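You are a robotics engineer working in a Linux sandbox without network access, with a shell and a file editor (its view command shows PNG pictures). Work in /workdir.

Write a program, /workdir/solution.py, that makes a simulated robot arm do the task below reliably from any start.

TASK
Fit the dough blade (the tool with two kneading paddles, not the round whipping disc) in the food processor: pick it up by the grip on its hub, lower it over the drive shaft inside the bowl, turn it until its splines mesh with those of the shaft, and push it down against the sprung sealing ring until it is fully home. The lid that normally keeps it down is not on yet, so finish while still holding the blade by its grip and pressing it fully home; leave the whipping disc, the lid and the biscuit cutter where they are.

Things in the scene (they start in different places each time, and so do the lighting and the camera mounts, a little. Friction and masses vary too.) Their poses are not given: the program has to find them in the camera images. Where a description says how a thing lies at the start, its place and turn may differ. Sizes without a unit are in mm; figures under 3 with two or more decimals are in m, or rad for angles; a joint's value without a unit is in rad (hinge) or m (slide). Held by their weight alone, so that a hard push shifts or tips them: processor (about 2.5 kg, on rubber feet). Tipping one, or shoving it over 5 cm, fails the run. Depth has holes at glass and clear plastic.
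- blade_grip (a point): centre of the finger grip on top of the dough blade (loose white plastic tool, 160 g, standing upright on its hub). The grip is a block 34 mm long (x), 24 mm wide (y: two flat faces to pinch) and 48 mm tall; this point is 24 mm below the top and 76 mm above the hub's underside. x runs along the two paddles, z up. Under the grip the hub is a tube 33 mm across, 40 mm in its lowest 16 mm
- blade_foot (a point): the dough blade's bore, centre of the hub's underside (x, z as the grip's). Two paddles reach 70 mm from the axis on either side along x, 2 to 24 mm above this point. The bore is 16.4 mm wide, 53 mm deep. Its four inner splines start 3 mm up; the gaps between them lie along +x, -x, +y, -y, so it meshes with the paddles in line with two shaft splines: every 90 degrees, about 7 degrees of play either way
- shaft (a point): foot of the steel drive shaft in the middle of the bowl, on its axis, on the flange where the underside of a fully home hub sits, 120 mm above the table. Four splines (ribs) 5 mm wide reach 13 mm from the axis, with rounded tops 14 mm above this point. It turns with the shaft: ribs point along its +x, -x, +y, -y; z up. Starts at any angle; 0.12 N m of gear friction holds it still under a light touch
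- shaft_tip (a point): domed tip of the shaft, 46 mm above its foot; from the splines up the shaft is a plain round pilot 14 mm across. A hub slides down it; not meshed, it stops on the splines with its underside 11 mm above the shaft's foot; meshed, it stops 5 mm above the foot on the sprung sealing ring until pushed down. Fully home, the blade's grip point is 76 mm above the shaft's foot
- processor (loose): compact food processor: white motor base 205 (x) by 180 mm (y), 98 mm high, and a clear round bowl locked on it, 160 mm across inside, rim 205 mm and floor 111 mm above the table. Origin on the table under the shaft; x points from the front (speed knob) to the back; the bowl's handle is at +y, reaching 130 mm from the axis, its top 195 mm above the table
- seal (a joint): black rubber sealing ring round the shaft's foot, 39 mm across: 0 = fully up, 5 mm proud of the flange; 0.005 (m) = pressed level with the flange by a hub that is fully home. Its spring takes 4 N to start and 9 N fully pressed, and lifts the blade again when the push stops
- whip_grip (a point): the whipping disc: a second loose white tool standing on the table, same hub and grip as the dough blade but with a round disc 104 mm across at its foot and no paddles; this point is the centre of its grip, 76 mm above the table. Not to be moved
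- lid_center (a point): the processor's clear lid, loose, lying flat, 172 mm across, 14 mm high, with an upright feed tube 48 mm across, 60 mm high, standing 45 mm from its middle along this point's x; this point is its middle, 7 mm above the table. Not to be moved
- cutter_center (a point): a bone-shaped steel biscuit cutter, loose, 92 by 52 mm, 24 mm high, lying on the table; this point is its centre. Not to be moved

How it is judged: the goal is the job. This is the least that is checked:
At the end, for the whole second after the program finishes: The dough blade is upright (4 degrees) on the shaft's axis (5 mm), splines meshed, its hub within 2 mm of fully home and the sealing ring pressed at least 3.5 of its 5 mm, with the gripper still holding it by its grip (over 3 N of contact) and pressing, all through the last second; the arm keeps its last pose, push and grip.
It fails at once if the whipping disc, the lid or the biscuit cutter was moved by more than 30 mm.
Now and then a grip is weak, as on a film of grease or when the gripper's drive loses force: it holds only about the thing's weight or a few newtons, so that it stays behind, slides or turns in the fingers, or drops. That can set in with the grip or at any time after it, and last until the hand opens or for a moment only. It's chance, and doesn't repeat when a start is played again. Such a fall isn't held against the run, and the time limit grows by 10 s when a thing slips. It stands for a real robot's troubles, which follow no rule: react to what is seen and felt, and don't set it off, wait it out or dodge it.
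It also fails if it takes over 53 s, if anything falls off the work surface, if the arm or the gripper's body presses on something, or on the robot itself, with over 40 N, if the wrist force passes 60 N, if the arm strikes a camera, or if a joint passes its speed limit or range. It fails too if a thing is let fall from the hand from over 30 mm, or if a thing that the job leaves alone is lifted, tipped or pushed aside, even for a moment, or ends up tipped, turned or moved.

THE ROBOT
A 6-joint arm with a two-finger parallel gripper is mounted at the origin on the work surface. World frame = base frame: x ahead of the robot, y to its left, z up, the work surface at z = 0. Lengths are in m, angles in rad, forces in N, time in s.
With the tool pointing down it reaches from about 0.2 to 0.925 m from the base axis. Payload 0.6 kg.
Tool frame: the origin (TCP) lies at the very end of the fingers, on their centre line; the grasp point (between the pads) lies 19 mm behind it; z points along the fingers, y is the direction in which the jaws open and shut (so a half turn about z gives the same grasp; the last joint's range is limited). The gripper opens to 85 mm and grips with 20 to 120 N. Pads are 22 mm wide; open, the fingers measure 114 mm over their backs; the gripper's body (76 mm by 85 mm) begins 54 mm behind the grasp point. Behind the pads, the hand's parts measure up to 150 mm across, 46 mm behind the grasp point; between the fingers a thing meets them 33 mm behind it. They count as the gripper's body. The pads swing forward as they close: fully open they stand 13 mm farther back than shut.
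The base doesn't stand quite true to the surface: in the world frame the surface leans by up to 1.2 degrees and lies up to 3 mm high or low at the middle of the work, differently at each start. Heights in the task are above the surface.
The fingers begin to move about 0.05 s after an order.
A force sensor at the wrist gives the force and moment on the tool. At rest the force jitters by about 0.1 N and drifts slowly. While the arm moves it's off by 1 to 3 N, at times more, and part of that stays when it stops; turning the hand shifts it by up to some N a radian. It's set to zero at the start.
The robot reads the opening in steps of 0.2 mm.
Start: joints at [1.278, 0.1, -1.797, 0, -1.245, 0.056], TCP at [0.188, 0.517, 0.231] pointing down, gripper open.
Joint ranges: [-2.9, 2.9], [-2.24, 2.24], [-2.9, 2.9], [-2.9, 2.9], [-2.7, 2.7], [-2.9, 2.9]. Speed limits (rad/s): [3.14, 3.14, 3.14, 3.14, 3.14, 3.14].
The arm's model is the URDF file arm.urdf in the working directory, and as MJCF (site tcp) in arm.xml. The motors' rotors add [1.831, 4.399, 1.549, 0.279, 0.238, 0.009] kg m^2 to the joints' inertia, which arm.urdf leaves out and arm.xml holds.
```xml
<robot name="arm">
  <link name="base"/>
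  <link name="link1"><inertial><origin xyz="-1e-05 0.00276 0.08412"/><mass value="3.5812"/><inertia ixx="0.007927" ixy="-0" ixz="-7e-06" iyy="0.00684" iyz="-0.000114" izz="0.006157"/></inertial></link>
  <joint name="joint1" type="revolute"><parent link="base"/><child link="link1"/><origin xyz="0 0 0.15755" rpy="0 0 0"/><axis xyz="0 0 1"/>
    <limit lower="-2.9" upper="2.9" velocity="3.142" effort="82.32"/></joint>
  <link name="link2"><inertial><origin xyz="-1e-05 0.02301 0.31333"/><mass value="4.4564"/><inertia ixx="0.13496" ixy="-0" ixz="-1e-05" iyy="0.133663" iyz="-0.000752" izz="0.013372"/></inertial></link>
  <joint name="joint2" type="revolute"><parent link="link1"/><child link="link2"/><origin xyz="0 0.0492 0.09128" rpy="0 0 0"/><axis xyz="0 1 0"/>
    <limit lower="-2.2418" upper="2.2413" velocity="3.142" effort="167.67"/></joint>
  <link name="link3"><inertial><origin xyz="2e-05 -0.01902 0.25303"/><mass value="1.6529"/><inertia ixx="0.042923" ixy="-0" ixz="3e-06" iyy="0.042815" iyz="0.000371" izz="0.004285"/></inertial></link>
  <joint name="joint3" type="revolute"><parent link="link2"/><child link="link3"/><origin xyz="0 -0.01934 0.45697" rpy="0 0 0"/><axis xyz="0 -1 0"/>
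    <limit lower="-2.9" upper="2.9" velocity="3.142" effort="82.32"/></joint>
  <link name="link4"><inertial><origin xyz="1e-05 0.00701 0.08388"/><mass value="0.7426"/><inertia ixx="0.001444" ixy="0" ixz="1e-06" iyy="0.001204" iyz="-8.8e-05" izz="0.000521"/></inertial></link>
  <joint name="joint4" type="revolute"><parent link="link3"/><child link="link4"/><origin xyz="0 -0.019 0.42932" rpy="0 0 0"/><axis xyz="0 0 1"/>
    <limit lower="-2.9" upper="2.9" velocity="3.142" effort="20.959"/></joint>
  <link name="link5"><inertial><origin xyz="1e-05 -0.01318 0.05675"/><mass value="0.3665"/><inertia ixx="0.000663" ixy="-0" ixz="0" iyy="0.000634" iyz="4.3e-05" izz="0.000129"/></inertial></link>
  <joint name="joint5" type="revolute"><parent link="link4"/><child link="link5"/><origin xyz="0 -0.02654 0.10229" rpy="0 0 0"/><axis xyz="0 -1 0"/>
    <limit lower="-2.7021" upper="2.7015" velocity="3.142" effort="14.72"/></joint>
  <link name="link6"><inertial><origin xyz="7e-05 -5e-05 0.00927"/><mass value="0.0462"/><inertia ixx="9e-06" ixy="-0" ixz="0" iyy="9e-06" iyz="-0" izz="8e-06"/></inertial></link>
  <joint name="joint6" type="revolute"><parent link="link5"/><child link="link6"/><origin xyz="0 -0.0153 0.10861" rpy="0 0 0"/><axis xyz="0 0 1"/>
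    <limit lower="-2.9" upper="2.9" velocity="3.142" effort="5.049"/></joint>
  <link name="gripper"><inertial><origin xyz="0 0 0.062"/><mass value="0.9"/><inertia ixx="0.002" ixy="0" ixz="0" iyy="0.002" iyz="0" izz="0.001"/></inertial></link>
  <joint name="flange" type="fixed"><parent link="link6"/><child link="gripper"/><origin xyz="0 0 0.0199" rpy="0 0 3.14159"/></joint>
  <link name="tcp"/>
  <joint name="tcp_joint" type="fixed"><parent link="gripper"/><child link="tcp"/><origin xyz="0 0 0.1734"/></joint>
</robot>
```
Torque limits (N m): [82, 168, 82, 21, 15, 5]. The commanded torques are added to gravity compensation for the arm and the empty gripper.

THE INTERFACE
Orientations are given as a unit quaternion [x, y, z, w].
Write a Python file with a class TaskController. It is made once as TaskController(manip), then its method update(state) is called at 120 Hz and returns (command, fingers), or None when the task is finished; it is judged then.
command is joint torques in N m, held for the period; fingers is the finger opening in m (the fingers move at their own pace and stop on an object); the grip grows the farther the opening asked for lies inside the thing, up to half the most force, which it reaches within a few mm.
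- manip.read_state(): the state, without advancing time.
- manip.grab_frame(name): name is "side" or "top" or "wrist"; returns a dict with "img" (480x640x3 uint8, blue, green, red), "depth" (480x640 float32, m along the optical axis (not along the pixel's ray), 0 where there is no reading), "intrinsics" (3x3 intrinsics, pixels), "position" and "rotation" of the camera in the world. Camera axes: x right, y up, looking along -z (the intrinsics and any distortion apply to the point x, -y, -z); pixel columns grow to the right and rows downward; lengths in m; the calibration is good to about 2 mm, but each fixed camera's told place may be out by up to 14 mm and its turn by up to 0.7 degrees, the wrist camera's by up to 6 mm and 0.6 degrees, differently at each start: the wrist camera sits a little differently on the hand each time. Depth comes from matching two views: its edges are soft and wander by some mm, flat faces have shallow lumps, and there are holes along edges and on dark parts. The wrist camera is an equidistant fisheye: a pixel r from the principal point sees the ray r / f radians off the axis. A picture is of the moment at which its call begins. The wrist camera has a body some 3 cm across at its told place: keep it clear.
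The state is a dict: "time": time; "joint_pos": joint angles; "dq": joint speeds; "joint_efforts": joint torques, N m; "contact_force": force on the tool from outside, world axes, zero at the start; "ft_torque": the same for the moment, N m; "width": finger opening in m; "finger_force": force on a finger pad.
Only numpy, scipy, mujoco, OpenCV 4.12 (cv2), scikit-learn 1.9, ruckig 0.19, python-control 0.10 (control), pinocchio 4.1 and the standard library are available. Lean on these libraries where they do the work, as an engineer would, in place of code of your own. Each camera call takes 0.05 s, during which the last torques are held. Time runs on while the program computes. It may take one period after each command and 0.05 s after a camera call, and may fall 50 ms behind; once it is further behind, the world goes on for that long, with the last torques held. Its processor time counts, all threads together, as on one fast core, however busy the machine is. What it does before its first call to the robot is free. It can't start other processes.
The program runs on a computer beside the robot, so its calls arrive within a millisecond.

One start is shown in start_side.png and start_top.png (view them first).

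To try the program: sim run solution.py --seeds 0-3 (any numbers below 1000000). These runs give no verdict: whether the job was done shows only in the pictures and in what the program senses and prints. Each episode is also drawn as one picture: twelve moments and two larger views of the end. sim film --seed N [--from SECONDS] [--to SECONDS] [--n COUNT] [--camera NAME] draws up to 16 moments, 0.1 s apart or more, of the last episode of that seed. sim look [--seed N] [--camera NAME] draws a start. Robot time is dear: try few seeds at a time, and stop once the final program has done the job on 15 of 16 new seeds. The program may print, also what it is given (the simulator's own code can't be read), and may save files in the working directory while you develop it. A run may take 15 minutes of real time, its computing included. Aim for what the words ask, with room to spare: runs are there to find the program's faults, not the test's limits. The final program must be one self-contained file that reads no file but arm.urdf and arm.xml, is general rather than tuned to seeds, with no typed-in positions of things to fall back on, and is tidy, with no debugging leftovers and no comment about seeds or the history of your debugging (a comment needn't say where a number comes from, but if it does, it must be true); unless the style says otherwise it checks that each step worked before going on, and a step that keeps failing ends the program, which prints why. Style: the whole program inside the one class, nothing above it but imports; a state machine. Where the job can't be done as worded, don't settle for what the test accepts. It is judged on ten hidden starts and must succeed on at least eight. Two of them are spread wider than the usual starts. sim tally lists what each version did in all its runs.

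View /workdir/start_side.png

View /workdir/start_top.png

```bash
cd /workdir; ls -la; cat arm.xml; sim --help; sim run --help; sim look --help; sim film --help; nproc; which python python3
```

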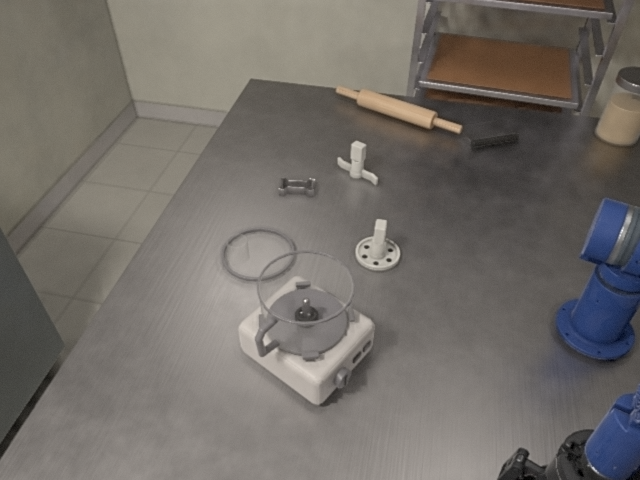

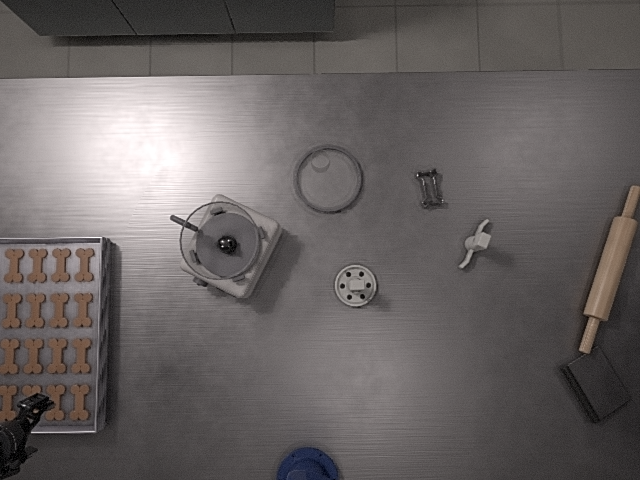

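```text
total 776
drwxr-xr-x  3 agent agent   4096 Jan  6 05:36 .
drwxr-xr-x 23 root  root    4096 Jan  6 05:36 ..
-rw-r--r--  1 agent agent   3026 Jan  1  1970 arm.urdf
-rw-r--r--  1 agent agent   2065 Jan  1  1970 arm.xml
drwxr-xr-x  2 agent agent   4096 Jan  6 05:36 pics
-rw-r--r--  1 agent agent 368391 Jan  1  1970 start_side.png
-rw-r--r--  1 agent agent 403269 Jan  1  1970 start_top.png
<mujoco model="arm">
  <compiler angle="radian" eulerseq="XYZ"/>
  <worldbody>
    <body name="link1" pos="0 0 0.15755" euler="0 0 0">
      <joint name="joint1" axis="0 0 1" range="-2.9 2.9" armature="1.83"/>
      <inertial pos="-1e-05 0.00276 0.08412" mass="3.5812" fullinertia="0.007927 0.00684 0.006157 -0 -7e-06 -0.000114"/>
      <body name="link2" pos="0 0.0492 0.09128" euler="0 0 0">
        <joint name="joint2" axis="0 1 0" range="-2.2418 2.2413" armature="4.4"/>
        <inertial pos="-1e-05 0.02301 0.31333" mass="4.4564" fullinertia="0.13496 0.133663 0.013372 -0 -1e-05 -0.000752"/>
        <body name="link3" pos="0 -0.01934 0.45697" euler="0 0 0">
          <joint name="joint3" axis="0 -1 0" range="-2.9 2.9" armature="1.55"/>
          <inertial pos="2e-05 -0.01902 0.25303" mass="1.6529" fullinertia="0.042923 0.042815 0.004285 -0 3e-06 0.000371"/>
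          <body name="link4" pos="0 -0.019 0.42932" euler="0 0 0">
            <joint name="joint4" axis="0 0 1" range="-2.9 2.9" armature="0.279"/>
            <inertial pos="1e-05 0.00701 0.08388" mass="0.7426" fullinertia="0.001444 0.001204 0.000521 0 1e-06 -8.8e-05"/>
            <body name="link5" pos="0 -0.02654 0.10229" euler="0 0 0">
              <joint name="joint5" axis="0 -1 0" range="-2.7021 2.7015" armature="0.238"/>
              <inertial pos="1e-05 -0.01318 0.05675" mass="0.3665" fullinertia="0.000663 0.000634 0.000129 -0 0 4.3e-05"/>
              <body name="link6" pos="0 -0.0153 0.10861" euler="0 0 0">
                <joint name="joint6" axis="0 0 1" range="-2.9 2.9" armature="0.00859"/>
                <inertial pos="7e-05 -5e-05 0.00927" mass="0.0462" fullinertia="9e-06 9e-06 8e-06 -0 0 -0"/>
                <body name="gripper" pos="0 0 0.0199" euler="0 0 3.14159">
                  <inertial pos="0 0 0.062" mass="0.9" diaginertia="0.002 0.002 0.001"/>
                  <site name="tcp" pos="0 0 0.1734"/>
                </body>
              </body>
            </body>
          </body>
        </body>
      </body>
    </body>
  </worldbody>
</mujoco>usage: sim [-h] {run,look,film,tally} ...

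positional arguments:
  {run,look,film,tally}

options:
  -h, --help            show this help message and exit
usage: sim run [-h] [--seeds SEEDS] [--film] program

positional arguments:
  program

options:
  -h, --help     show this help message and exit
  --seeds SEEDS
  --film
usage: sim look [-h] [--seed SEED] [--camera CAMERA]

options:
  -h, --help       show this help message and exit
  --seed SEED
  --camera CAMERA
usage: sim film [-h] [--seed SEED] [--from START] [--to STOP] [--n N]
                [--camera CAMERA]

options:
  -h, --help       show this help message and exit
  --seed SEED
  --from START
  --to STOP
  --n N
  --camera CAMERA
4
/bin/python
/bin/python3
```

```bash
cd /workdir; for s in 1 2 3 4 5 6; do sim look --seed $s --camera top; done; sim look --seed 1 --camera wrist; sim look --seed 2; ls pics; python -c "import matplotlib; print(matplotlib.__version__)"
```

```text
picture: /workdir/pics/look_1.png
picture: /workdir/pics/look_2.png
picture: /workdir/pics/look_3.png
picture: /workdir/pics/look_4.png
picture: /workdir/pics/look_5.png
picture: /workdir/pics/look_6.png
picture: /workdir/pics/look_7.png
picture: /workdir/pics/look_8.png
look_1.png
look_2.png
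look_3.png
look_4.png
look_5.png
look_6.png
look_7.png
look_8.png
3.11.2
```

```bash
cd /workdir; python -c "
import cv2,numpy as np
im=[cv2.imread(f'pics/look_{i}.png') for i in range(1,9)]
print([i.shape for i in im])
im=[cv2.resize(i,(640,480)) for i in im]
cv2.imwrite('m.png',np.vstack([np.hstack(im[:3]),np.hstack(im[3:6]),np.hstack(im[6:]+[im[0]*0])]))"
```

View /workdir/m.png

```text
[(480, 640, 3), (480, 640, 3), (480, 640, 3), (480, 640, 3), (480, 640, 3), (480, 640, 3), (480, 640, 3), (480, 640, 3)]
```

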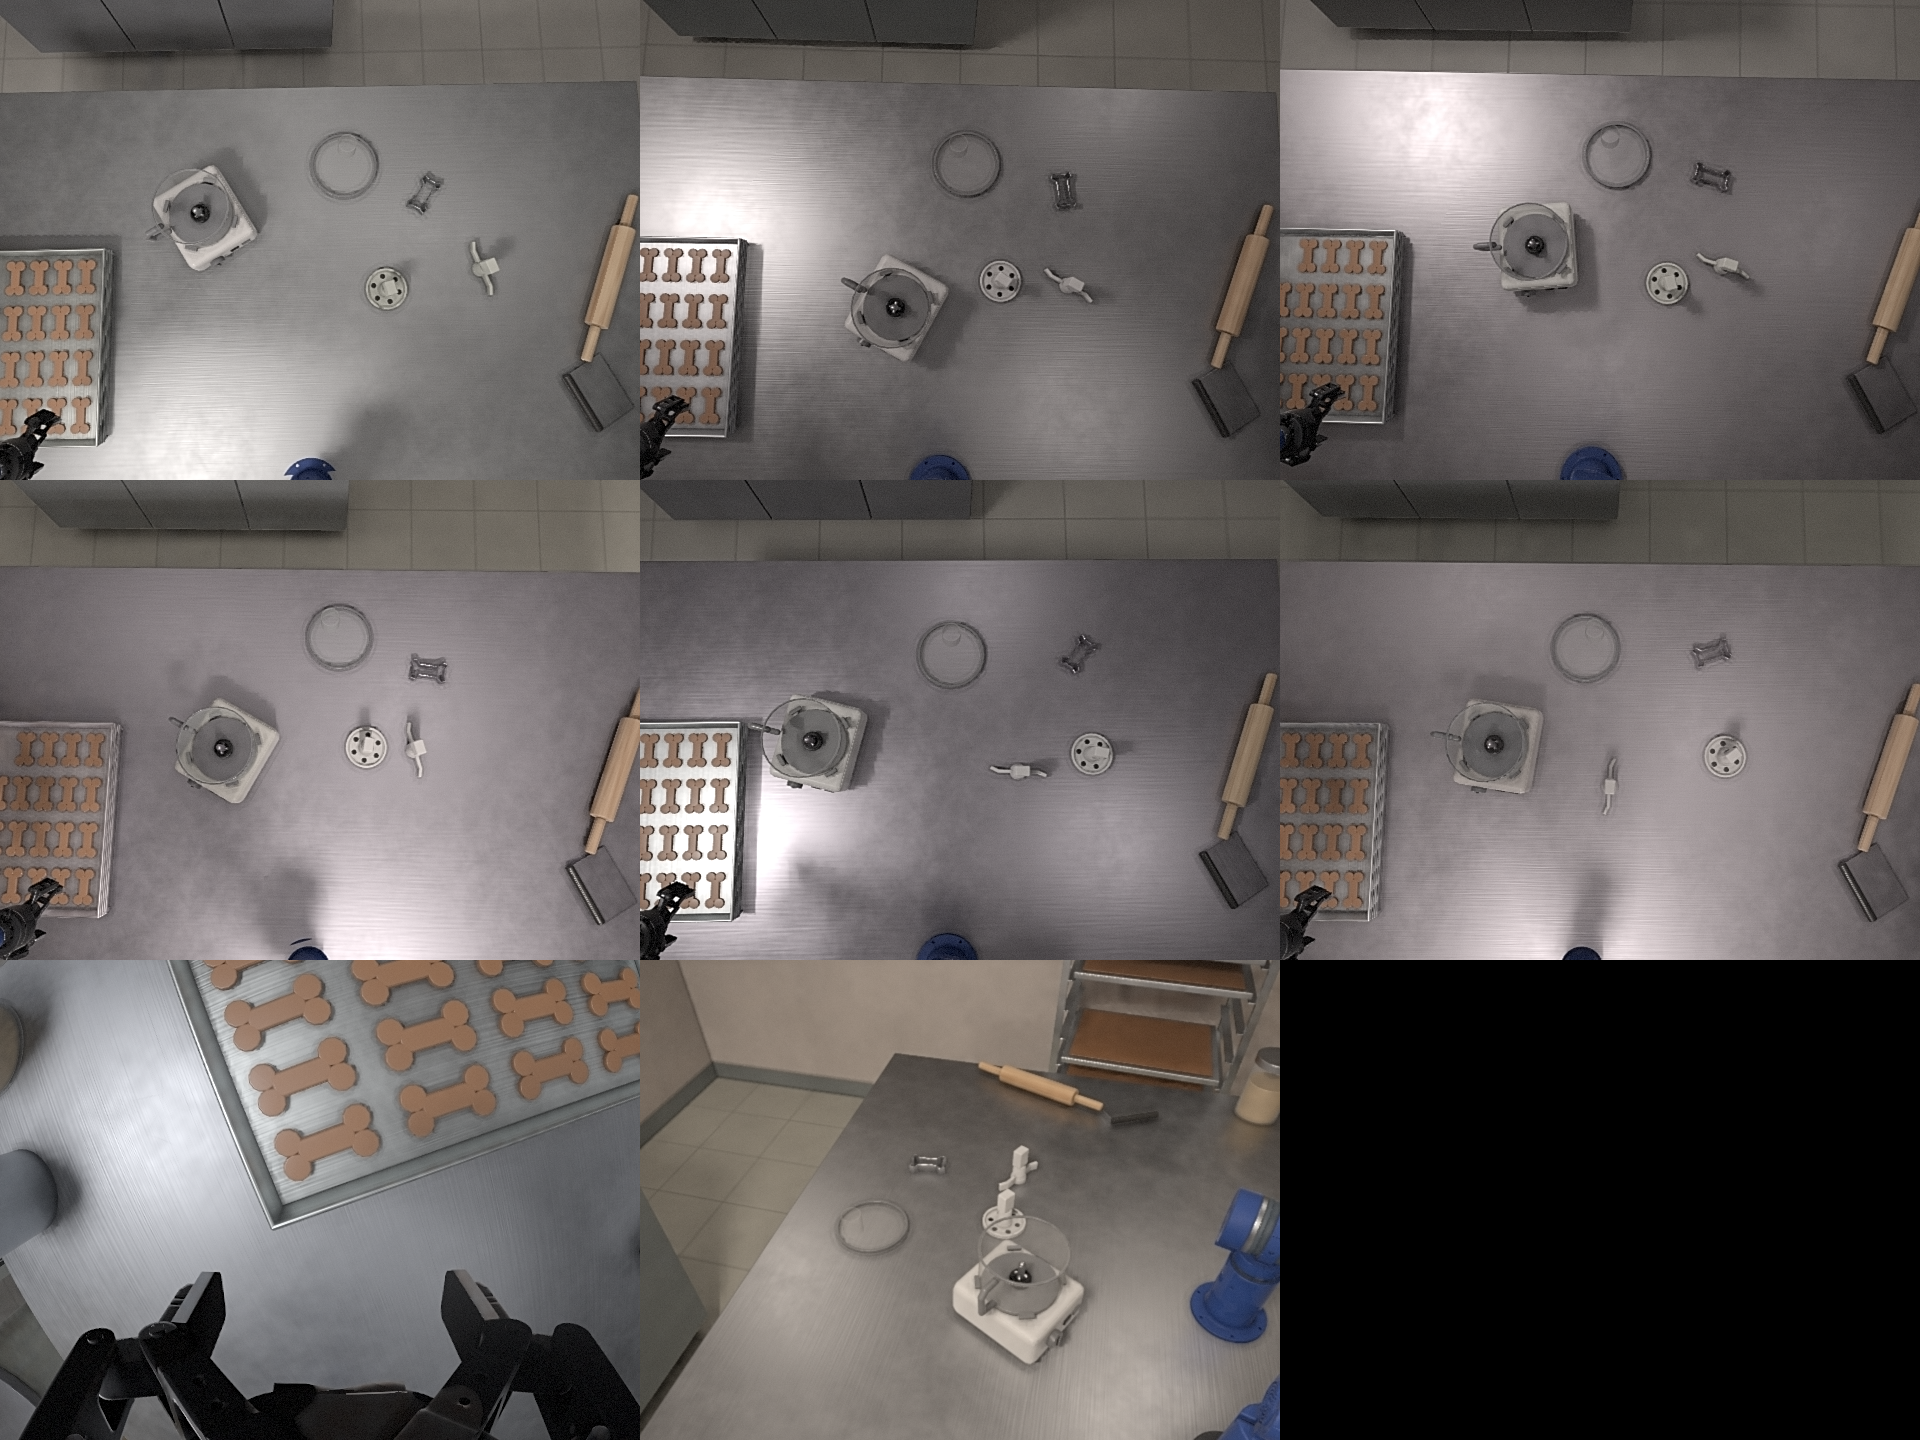

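```bash
cd /workdir; mkdir -p data; cat > grab.py <<'E'
import pickle, numpy as np, os, glob
class TaskController:
    def __init__(s,m): s.m=m
    def update(s,st):
        d={n:s.m.grab_frame(n) for n in ('top','side','wrist')}
        d['st']=st
        n=len(glob.glob('/workdir/data/start_*'))
        pickle.dump(d,open(f'/workdir/data/start_{os.getpid()}_{n}.pkl','wb'))
        print(st)
        for k in ('top','side','wrist'): print(k,{a:b for a,b in d[k].items() if a not in('img','depth')})
        return None
E
time sim run grab.py --seeds 0-2; ls data; sim tally
```

```text
seed 0: ran (1.45 s)
  peaks (forces smoothed over 0.04 s; joint_speed as a share of its limit): {'wrist_N': 0.07, 'joint_speed': 0.0}
  printed:
    {'time': 0.0, 'joint_pos': array([ 1.27840055e+00,  1.00323933e-01, -1.79841346e+00,  6.10140945e-05,
           -1.24473371e+00,  5.63964396e-02]), 'dq': array([ 1.26672562e-03, -7.32795640e-04, -2.55892519e-03, -1.06147230e-03,
           -2.11001234e-03, -8.16013035e-05]), 'joint_efforts': array([-2.56750840e-02, -1.71859211e+01,  1.39104298e+01, -4.61024652e-01,
           -7.92017295e-03,  3.86232171e-03]), 'contact_force': array([0., 0., 0.]), 'ft_torque': array([-5.05591664e-05, -7.11383624e-04,  4.30323352e-04]), 'finger_force': 0.0, 'width': 0.08531000000000001}
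    top {'intrinsics': array([[497.70568897,   0.        , 321.60537544],
           [  0.        , 497.70568897, 242.48632738],
           [  0.        ,   0.        ,   1.        ]]), 'position': array([ 0.45727666, -0.05460346,  1.25746457]), 'rotation': array([-0.04475489,  0.03841624,  0.71065905, -0.70105985])}
    side {'intrinsics': array([[540.94669681,   0.        , 317.21312575],
           [  0.        , 540.94669681, 247.71166445],
           [  0.        ,   0.        ,   1.        ]]), 'position': array([0.40979646, 0.75494901, 0.9112838 ]), 'rotation': array([-0.0373659 ,  0.38542547,  0.91518601, -0.1117388 ])}
    wrist {'intrinsics': array([[389.76374106,   0.        , 325.59918313],
           [  0.        , 389.76374106, 239.10137415],
           [  0.        ,   0.        ,   1.        ]]), 'position': array([0.20607791, 0.58856504, 0.37292259]), 'rotation': array([-0.14573968,  0.02616872, -0.17172081,  0.97395437])}
seed 1: ran (1.45 s)
  peaks (forces smoothed over 0.04 s; joint_speed as a share of its limit): {'wrist_N': 0.07, 'joint_speed': 0.0}
  printed:
    {'time': 0.0, 'joint_pos': array([ 1.27841482e+00,  1.00314302e-01, -1.79842442e+00,  6.77993751e-05,
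           -1.24474568e+00,  5.64005827e-02]), 'dq': array([-0.0004756 ,  0.00049583, -0.00218724, -0.00011736,  0.00274141,
            0.00211321]), 'joint_efforts': array([-2.78729329e-01, -1.68117878e+01,  1.40210445e+01, -4.84899259e-01,
            3.38891363e-02,  8.95250336e-03]), 'contact_force': array([0., 0., 0.]), 'ft_torque': array([0.00824534, 0.00549658, 0.00310694]), 'finger_force': 0.0, 'width': 0.08531000000000001}
    top {'intrinsics': array([[497.70568897,   0.        , 321.60537544],
           [  0.        , 497.70568897, 242.48632738],
           [  0.        ,   0.        ,   1.        ]]), 'position': array([ 0.45049228, -0.02561932,  1.27180947]), 'rotation': array([-0.04149043,  0.03725843,  0.71313204, -0.69880831])}
    side {'intrinsics': array([[540.94669681,   0.        , 317.21312575],
           [  0.        , 540.94669681, 247.71166445],
           [  0.        ,   0.        ,   1.        ]]), 'position': array([0.42444596, 0.77954537, 0.91678333]), 'rotation': array([-0.03669274,  0.38844359,  0.91612143, -0.09212358])}
    wrist {'intrinsics': array([[389.76374106,   0.        , 325.59918313],
           [  0.        , 389.76374106, 239.10137415],
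           [  0.        ,   0.        ,   1.        ]]), 'position': array([0.20606817, 0.58856178, 0.37292697]), 'rotation': array([-0.1457442 ,  0.02617249, -0.17171522,  0.97395457])}
seed 2: ran (1.45 s)
  peaks (forces smoothed over 0.04 s; joint_speed as a share of its limit): {'wrist_N': 0.07, 'joint_speed': 0.0}
  printed:
    {'time': 0.0, 'joint_pos': array([ 1.27840131e+00,  1.00328125e-01, -1.79841251e+00,  5.91957152e-05,
           -1.24473216e+00,  5.64019012e-02]), 'dq': array([-0.00078973, -0.00107752,  0.00156845,  0.00089688,  0.0015166 ,
           -0.00193558]), 'joint_efforts': array([ 3.53805448e-02, -1.72950361e+01,  1.38848646e+01, -4.55192506e-01,
           -1.41916474e-02, -6.87817470e-03]), 'contact_force': array([0., 0., 0.]), 'ft_torque': array([-0.00012658,  0.00119787,  0.0009033 ]), 'finger_force': 0.0, 'width': 0.08531000000000001}
    top {'intrinsics': array([[497.70568897,   0.        , 321.60537544],
           [  0.        , 497.70568897, 242.48632738],
           [  0.        ,   0.        ,   1.        ]]), 'position': array([ 0.44336991, -0.03169126,  1.28293609]), 'rotation': array([ 0.0425084 , -0.04950604, -0.70069131,  0.7104744 ])}
    side {'intrinsics': array([[540.94669681,   0.        , 317.21312575],
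           [  0.        , 540.94669681, 247.71166445],
           [  0.        ,   0.        ,   1.        ]]), 'position': array([0.40444886, 0.77431361, 0.94835811]), 'rotation': array([-0.05024248,  0.38097623,  0.91683755, -0.10835916])}
    wrist {'intrinsics': array([[389.76374106,   0.        , 325.59918313],
           [  0.        , 389.76374106, 239.10137415],
           [  0.        ,   0.        ,   1.        ]]), 'position': array([0.20608079, 0.58856123, 0.37293115]), 'rotation': array([-0.14573875,  0.02616791, -0.17172195,  0.97395433])}
3 run
start_1388_2.pkl
start_1389_1.pkl
start_1391_0.pkl
version 1, grab.py: 3 runs, on seeds 0-2; peak wrist force 0 N, highest fall 0 mm, largest shift of a thing to be left alone 0 mm
The program as it stands hasn't run.

real	0m3.503s
user	0m0.028s
sys	0m0.004s
```

```bash
cd /workdir; cat > u.py <<'E'
import pickle,glob,numpy as np,cv2,mujoco
from scipy.spatial.transform import Rotation as R
def rays(f,fish):
    K=f['intrinsics']; v,u=np.mgrid[:480,:640]
    x=(u-K[0,2])/K[0,0]; y=(v-K[1,2])/K[1,1]
    if fish:
        r=np.hypot(x,y); s=np.tan(r)/np.maximum(r,1e-9); x=x*s;y=y*s
    return np.dstack([x,-y,-np.ones_like(x)])
def cloud(f,fish=False):
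    return (rays(f,fish)*f['depth'][...,None])@R.from_quat(f['rotation']).as_matrix().T+f['position']
def hmap(f,fish,lo=-.01,hi=.2):
    P=cloud(f,fish); h=cv2.applyColorMap((np.clip((P[...,2]-lo)/(hi-lo),0,1)*255).astype('uint8'),cv2.COLORMAP_TURBO); h[f['depth']==0]=0; return h
E
python -c "
from u import *
rows=[]
for p in sorted(glob.glob('data/start*')):
    d=pickle.load(open(p,'rb'))
    rows.append(np.hstack([hmap(d[k],k=='wrist') for k in ('top','side','wrist')]))
cv2.imwrite('m.png',np.vstack(rows))
m=mujoco.MjModel.from_xml_path('arm.xml');D=mujoco.MjData(m);D.qpos[:]=d['st']['joint_pos'];mujoco.mj_forward(m,D)
Rt=D.site_xmat[0].reshape(3,3);print(D.site_xpos,Rt)
print(Rt.T@(d['wrist']['position']-D.site_xpos[0]),Rt.T@R.from_quat(d['wrist']['rotation']).as_matrix())
print(d['wrist']['depth'][d['wrist']['depth']>0].min())
"
```

View /workdir/m.png

```text
[[0.18774635 0.51627572 0.23035996]] [[ 3.41782234e-01  9.39778990e-01 -5.95639772e-04]
 [ 9.39777298e-01 -3.41782749e-01 -1.78417443e-03]
 [-1.88030904e-03  5.00303852e-05 -9.99998231e-01]]
[ 0.07393058 -0.00746848 -0.14271083] [[-3.63628304e-04  9.56700354e-01  2.91074389e-01]
 [ 9.99999463e-01  6.54457024e-05  1.03415550e-03]
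 [ 9.70327369e-04  2.91074609e-01 -9.56699864e-01]]
0.05399806
```

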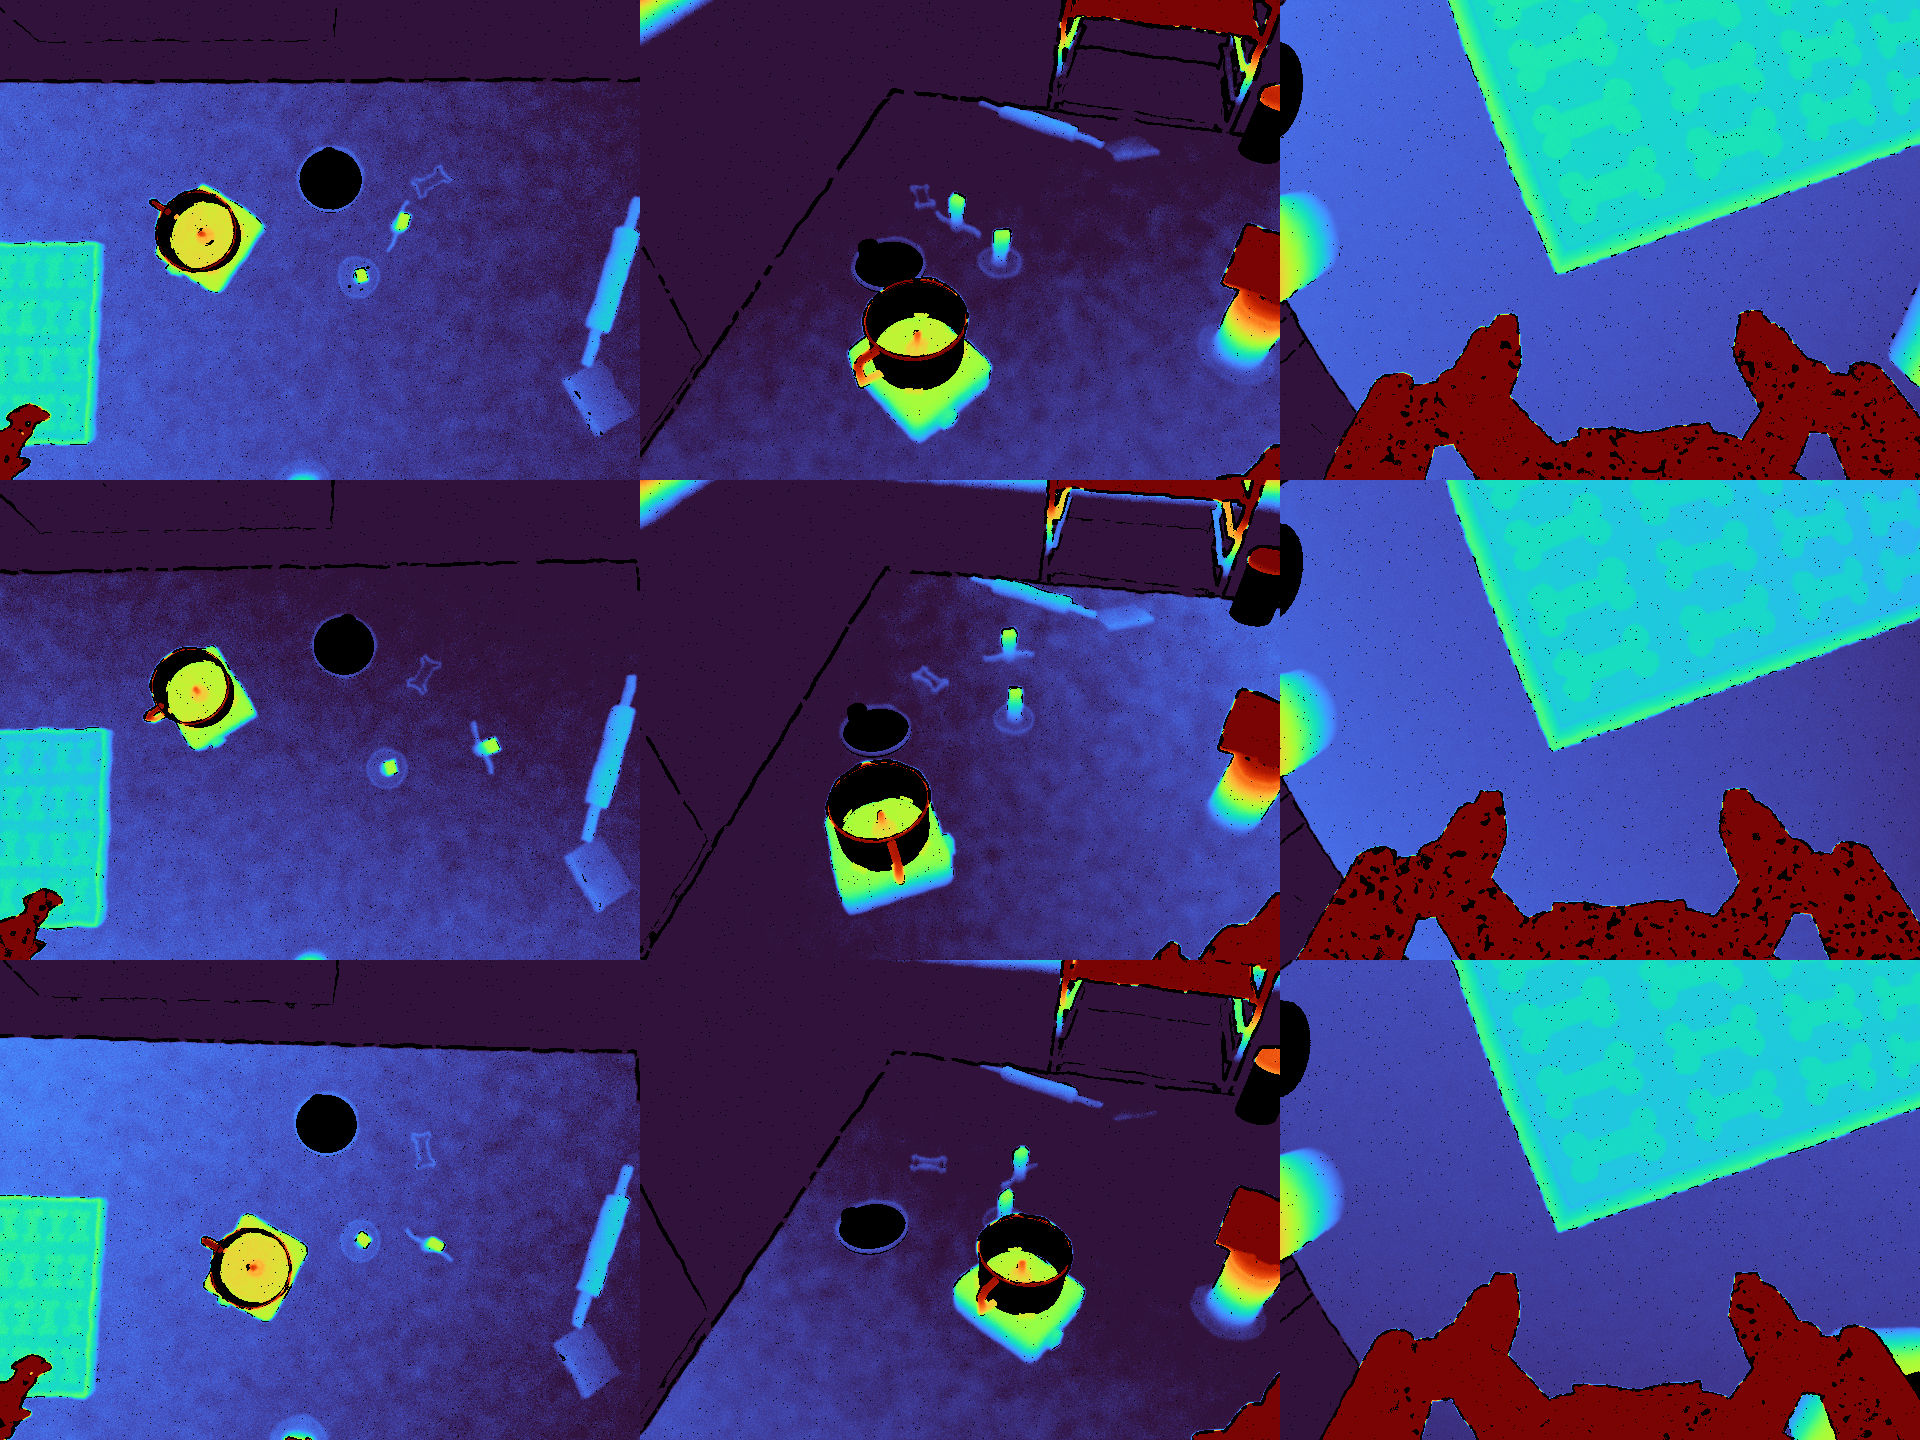

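```bash
cd /workdir; cat > probe.py <<'E'
import pickle, glob, os, numpy as np, cv2, mujoco
from scipy.spatial.transform import Rotation as Rot
from ruckig import Ruckig, InputParameter, Trajectory
class TaskController:
    def __init__(s,m):
        s.m=m; s.M=mujoco.MjModel.from_xml_path('arm.xml'); s.M.opt.gravity[:]=0; s.D=mujoco.MjData(s.M)
        s.g=None; s.I=np.zeros(6); s.f=.085; s.log=[]; s.fr=[]
    def fk(s,q):
        s.D.qpos[:]=q; mujoco.mj_kinematics(s.M,s.D); mujoco.mj_comPos(s.M,s.D)
        J=np.zeros((6,6)); mujoco.mj_jacSite(s.M,s.D,J[:3],J[3:],0)
        return s.D.site_xpos[0].copy(),s.D.site_xmat[0].reshape(3,3).copy(),J
    def ik(s,p,yaw):
        R=Rot.from_euler('z',yaw).as_matrix()@np.diag([1,-1,-1.])
        q=np.array([np.arctan2(p[1],p[0]),.2,-1.6,0,-1.3,0]); P,Q,J=s.fk(q)
        q[5]=(np.arctan2(Q[1,0],Q[0,0])-yaw+np.pi)%(2*np.pi)-np.pi
        for i in range(40):
            P,Q,J=s.fk(q); q=q+np.clip(np.linalg.solve(J,np.r_[p-P,Rot.from_matrix(R@Q.T).as_rotvec()]),-.3,.3)
        return q
    def tau(s,q,v,a):
        st=s.st; e=q-st['joint_pos']; w=28
        s.I+=e*w**3*.15/120
        s.D.qpos[:]=st['joint_pos']; s.D.qvel[:]=v; s.D.qacc[:]=a+w*w*e+2*.85*w*(v-st['dq'])+s.I
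        mujoco.mj_inverse(s.M,s.D); t=s.D.qfrc_inverse.copy()
        s.log.append(np.r_[st['time'],q,st['joint_pos'],v,st['dq'],t,st['contact_force'],st['ft_torque'],st['width'],st['finger_force'],a])
        return t
    def move(s,q,vm=1.5,am=3.):
        i=InputParameter(6); i.current_position=list(s.q); i.target_position=list(q); i.max_velocity=[vm]*5+[2.4]; i.max_acceleration=[am]*5+[8]; i.max_jerk=[20]*5+[50]
        T=Trajectory(6); Ruckig(6).calculate(i,T); t0=s.st['time']
        while s.st['time']-t0<T.duration+.4:
            yield s.tau(*map(np.array,T.at_time(min(s.st['time']-t0,T.duration))))
        s.q=q
    def snap(s,tag,n='wrist'):
        f=s.m.grab_frame(n); f['st']=s.st; f['tag']=tag; s.fr.append(f); return f
    def run(s):
        s.q=s.st['joint_pos'].copy(); f=s.snap('top','top'); s.snap('start')
        K=f['intrinsics']; v,u=np.mgrid[:480,:640]
        P=(np.dstack([(u-K[0,2])/K[0,0],-(v-K[1,2])/K[1,1],-np.ones(u.shape)])*f['depth'][...,None])@Rot.from_quat(f['rotation']).as_matrix().T+f['position']
        ok=(f['depth']>0)&(P[...,0]>.2)&(P[...,0]<.9)&(abs(P[...,1])<.5)
        k=ok&(abs(P[...,2])<.04); A=np.dstack([P[...,:2],np.ones(u.shape)])
        for tol in(.015,.008,.005):
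            c=np.linalg.lstsq(A[k][::7],P[k][::7,2],rcond=None)[0]; h=P[...,2]-A@c; k=ok&(abs(h)<tol)
        n,L,S,_=cv2.connectedComponentsWithStats((ok&(h>.08)&(h<.18)).astype('uint8'))
        tools=[]
        for i in range(1,n):
            if S[i,4]>1500 and (h[L==i]>.14).sum()>5:
                c0=np.median(P[(L==i)&(h>.105)],0); k=(L==i)&(h>.135)&(np.linalg.norm(P[...,:2]-c0[:2],axis=2)<.04); sh=P[k].mean(0)
            elif 60<S[i,4]<400 and .09<np.median(h[L==i])<.11:
                c0=P[(L==i)&(h>.09)].mean(0); r=np.linalg.norm(P[...,:2]-c0[:2],axis=2); k=ok&(r>.035)&(r<.075)&(h>.013)&(h<.035)
                d=P[k][:,:2]-c0[:2]; z=((d[:,0]+1j*d[:,1])**2).sum(); tools.append((abs(z),c0,np.angle(z)/2))
        print(c,sh,tools); _,b,by=max(tools,key=lambda t:t[0])
        p=s.fk(s.q)[0]; yield from s.move(s.ik(p+[0,0,.06],1.22))
        a0=np.arctan2(sh[1],sh[0])
        for dy in(np.pi/2,0,-np.pi/2):
            y=a0+dy
            yield from s.move(s.ik(np.array([sh[0]-.06*np.cos(y),sh[1]-.06*np.sin(y),.26]),y)); s.snap('shaft')
        yield from s.move(s.ik(np.array([b[0],b[1],.27]),by)); s.snap('bladehi')
        for y in (by+1.2*(-np.sign(by)),by):
            yield from s.move(s.ik(np.array([b[0]-.03*np.cos(y),b[1]-.03*np.sin(y),.14]),y)); s.snap('blade')
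        s.f=0
        for i in range(2): yield from s.move(s.q)
        s.snap('shut')
        pickle.dump((s.fr,np.array(s.log)),open(f'/workdir/data/probe_{int(sh[0]*1e3)}.pkl','wb'))
    def update(s,st):
        s.st=st
        if s.g is None: s.g=s.run()
        t=next(s.g,None)
        return None if t is None else (t,s.f)
E
sim run probe.py --seeds 0-1; ls data pics
```

```text
seed 0: ran (12.29 s)
  peaks (forces smoothed over 0.04 s; joint_speed as a share of its limit): {'wrist_N': 4.2, 'joint_speed': 0.74}
  printed:
    /workdir/probe.py:46: RuntimeWarning: Mean of empty slice.
      c0=np.median(P[(L==i)&(h>.105)],0); k=(L==i)&(h>.135)&(np.linalg.norm(P[...,:2]-c0[:2],axis=2)<.04); sh=P[k].mean(0)
    numpy/_core/_methods.py:136: RuntimeWarning: invalid value encountered in divide
      ret = um.true_divide(
    [-0.0029869   0.01314701  0.00525708] [0.61082565 0.2225727  0.15777095] [(np.float64(0.21373542737135995), array([ 0.64337409, -0.2363948 ,  0.09851185]), np.float64(-0.3763621189983237)), (np.float64(0.004703695905734085), array([ 0.51677568, -0.13613925,  0.10063843]), np.float64(-1.3555404274133391))]
seed 1: ran (12.63 s)
  peaks (forces smoothed over 0.04 s; joint_speed as a share of its limit): {'wrist_N': 4.18, 'joint_speed': 0.74}
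  printed:
    [-0.0202812   0.00906384  0.00873359] [0.65668246 0.26606598 0.14605903] [(np.float64(0.2879929635397324), array([ 0.520061  , -0.42007123,  0.09315292]), np.float64(0.34036161015757804)), (np.float64(0.012805828149725071), array([ 0.47369991, -0.17940135,  0.0953595 ]), np.float64(0.4569897557023437))]
seed 0 drawn, picture: /workdir/pics/film_5_0.png
seed 1 drawn, picture: /workdir/pics/film_5_1.png
2 run
data:
probe_610.pkl
probe_656.pkl
start_1388_2.pkl
start_1389_1.pkl
start_1391_0.pkl

pics:
film_5_0.png
film_5_1.png
look_1.png
look_2.png
look_3.png
look_4.png
look_5.png
look_6.png
look_7.png
look_8.png
```

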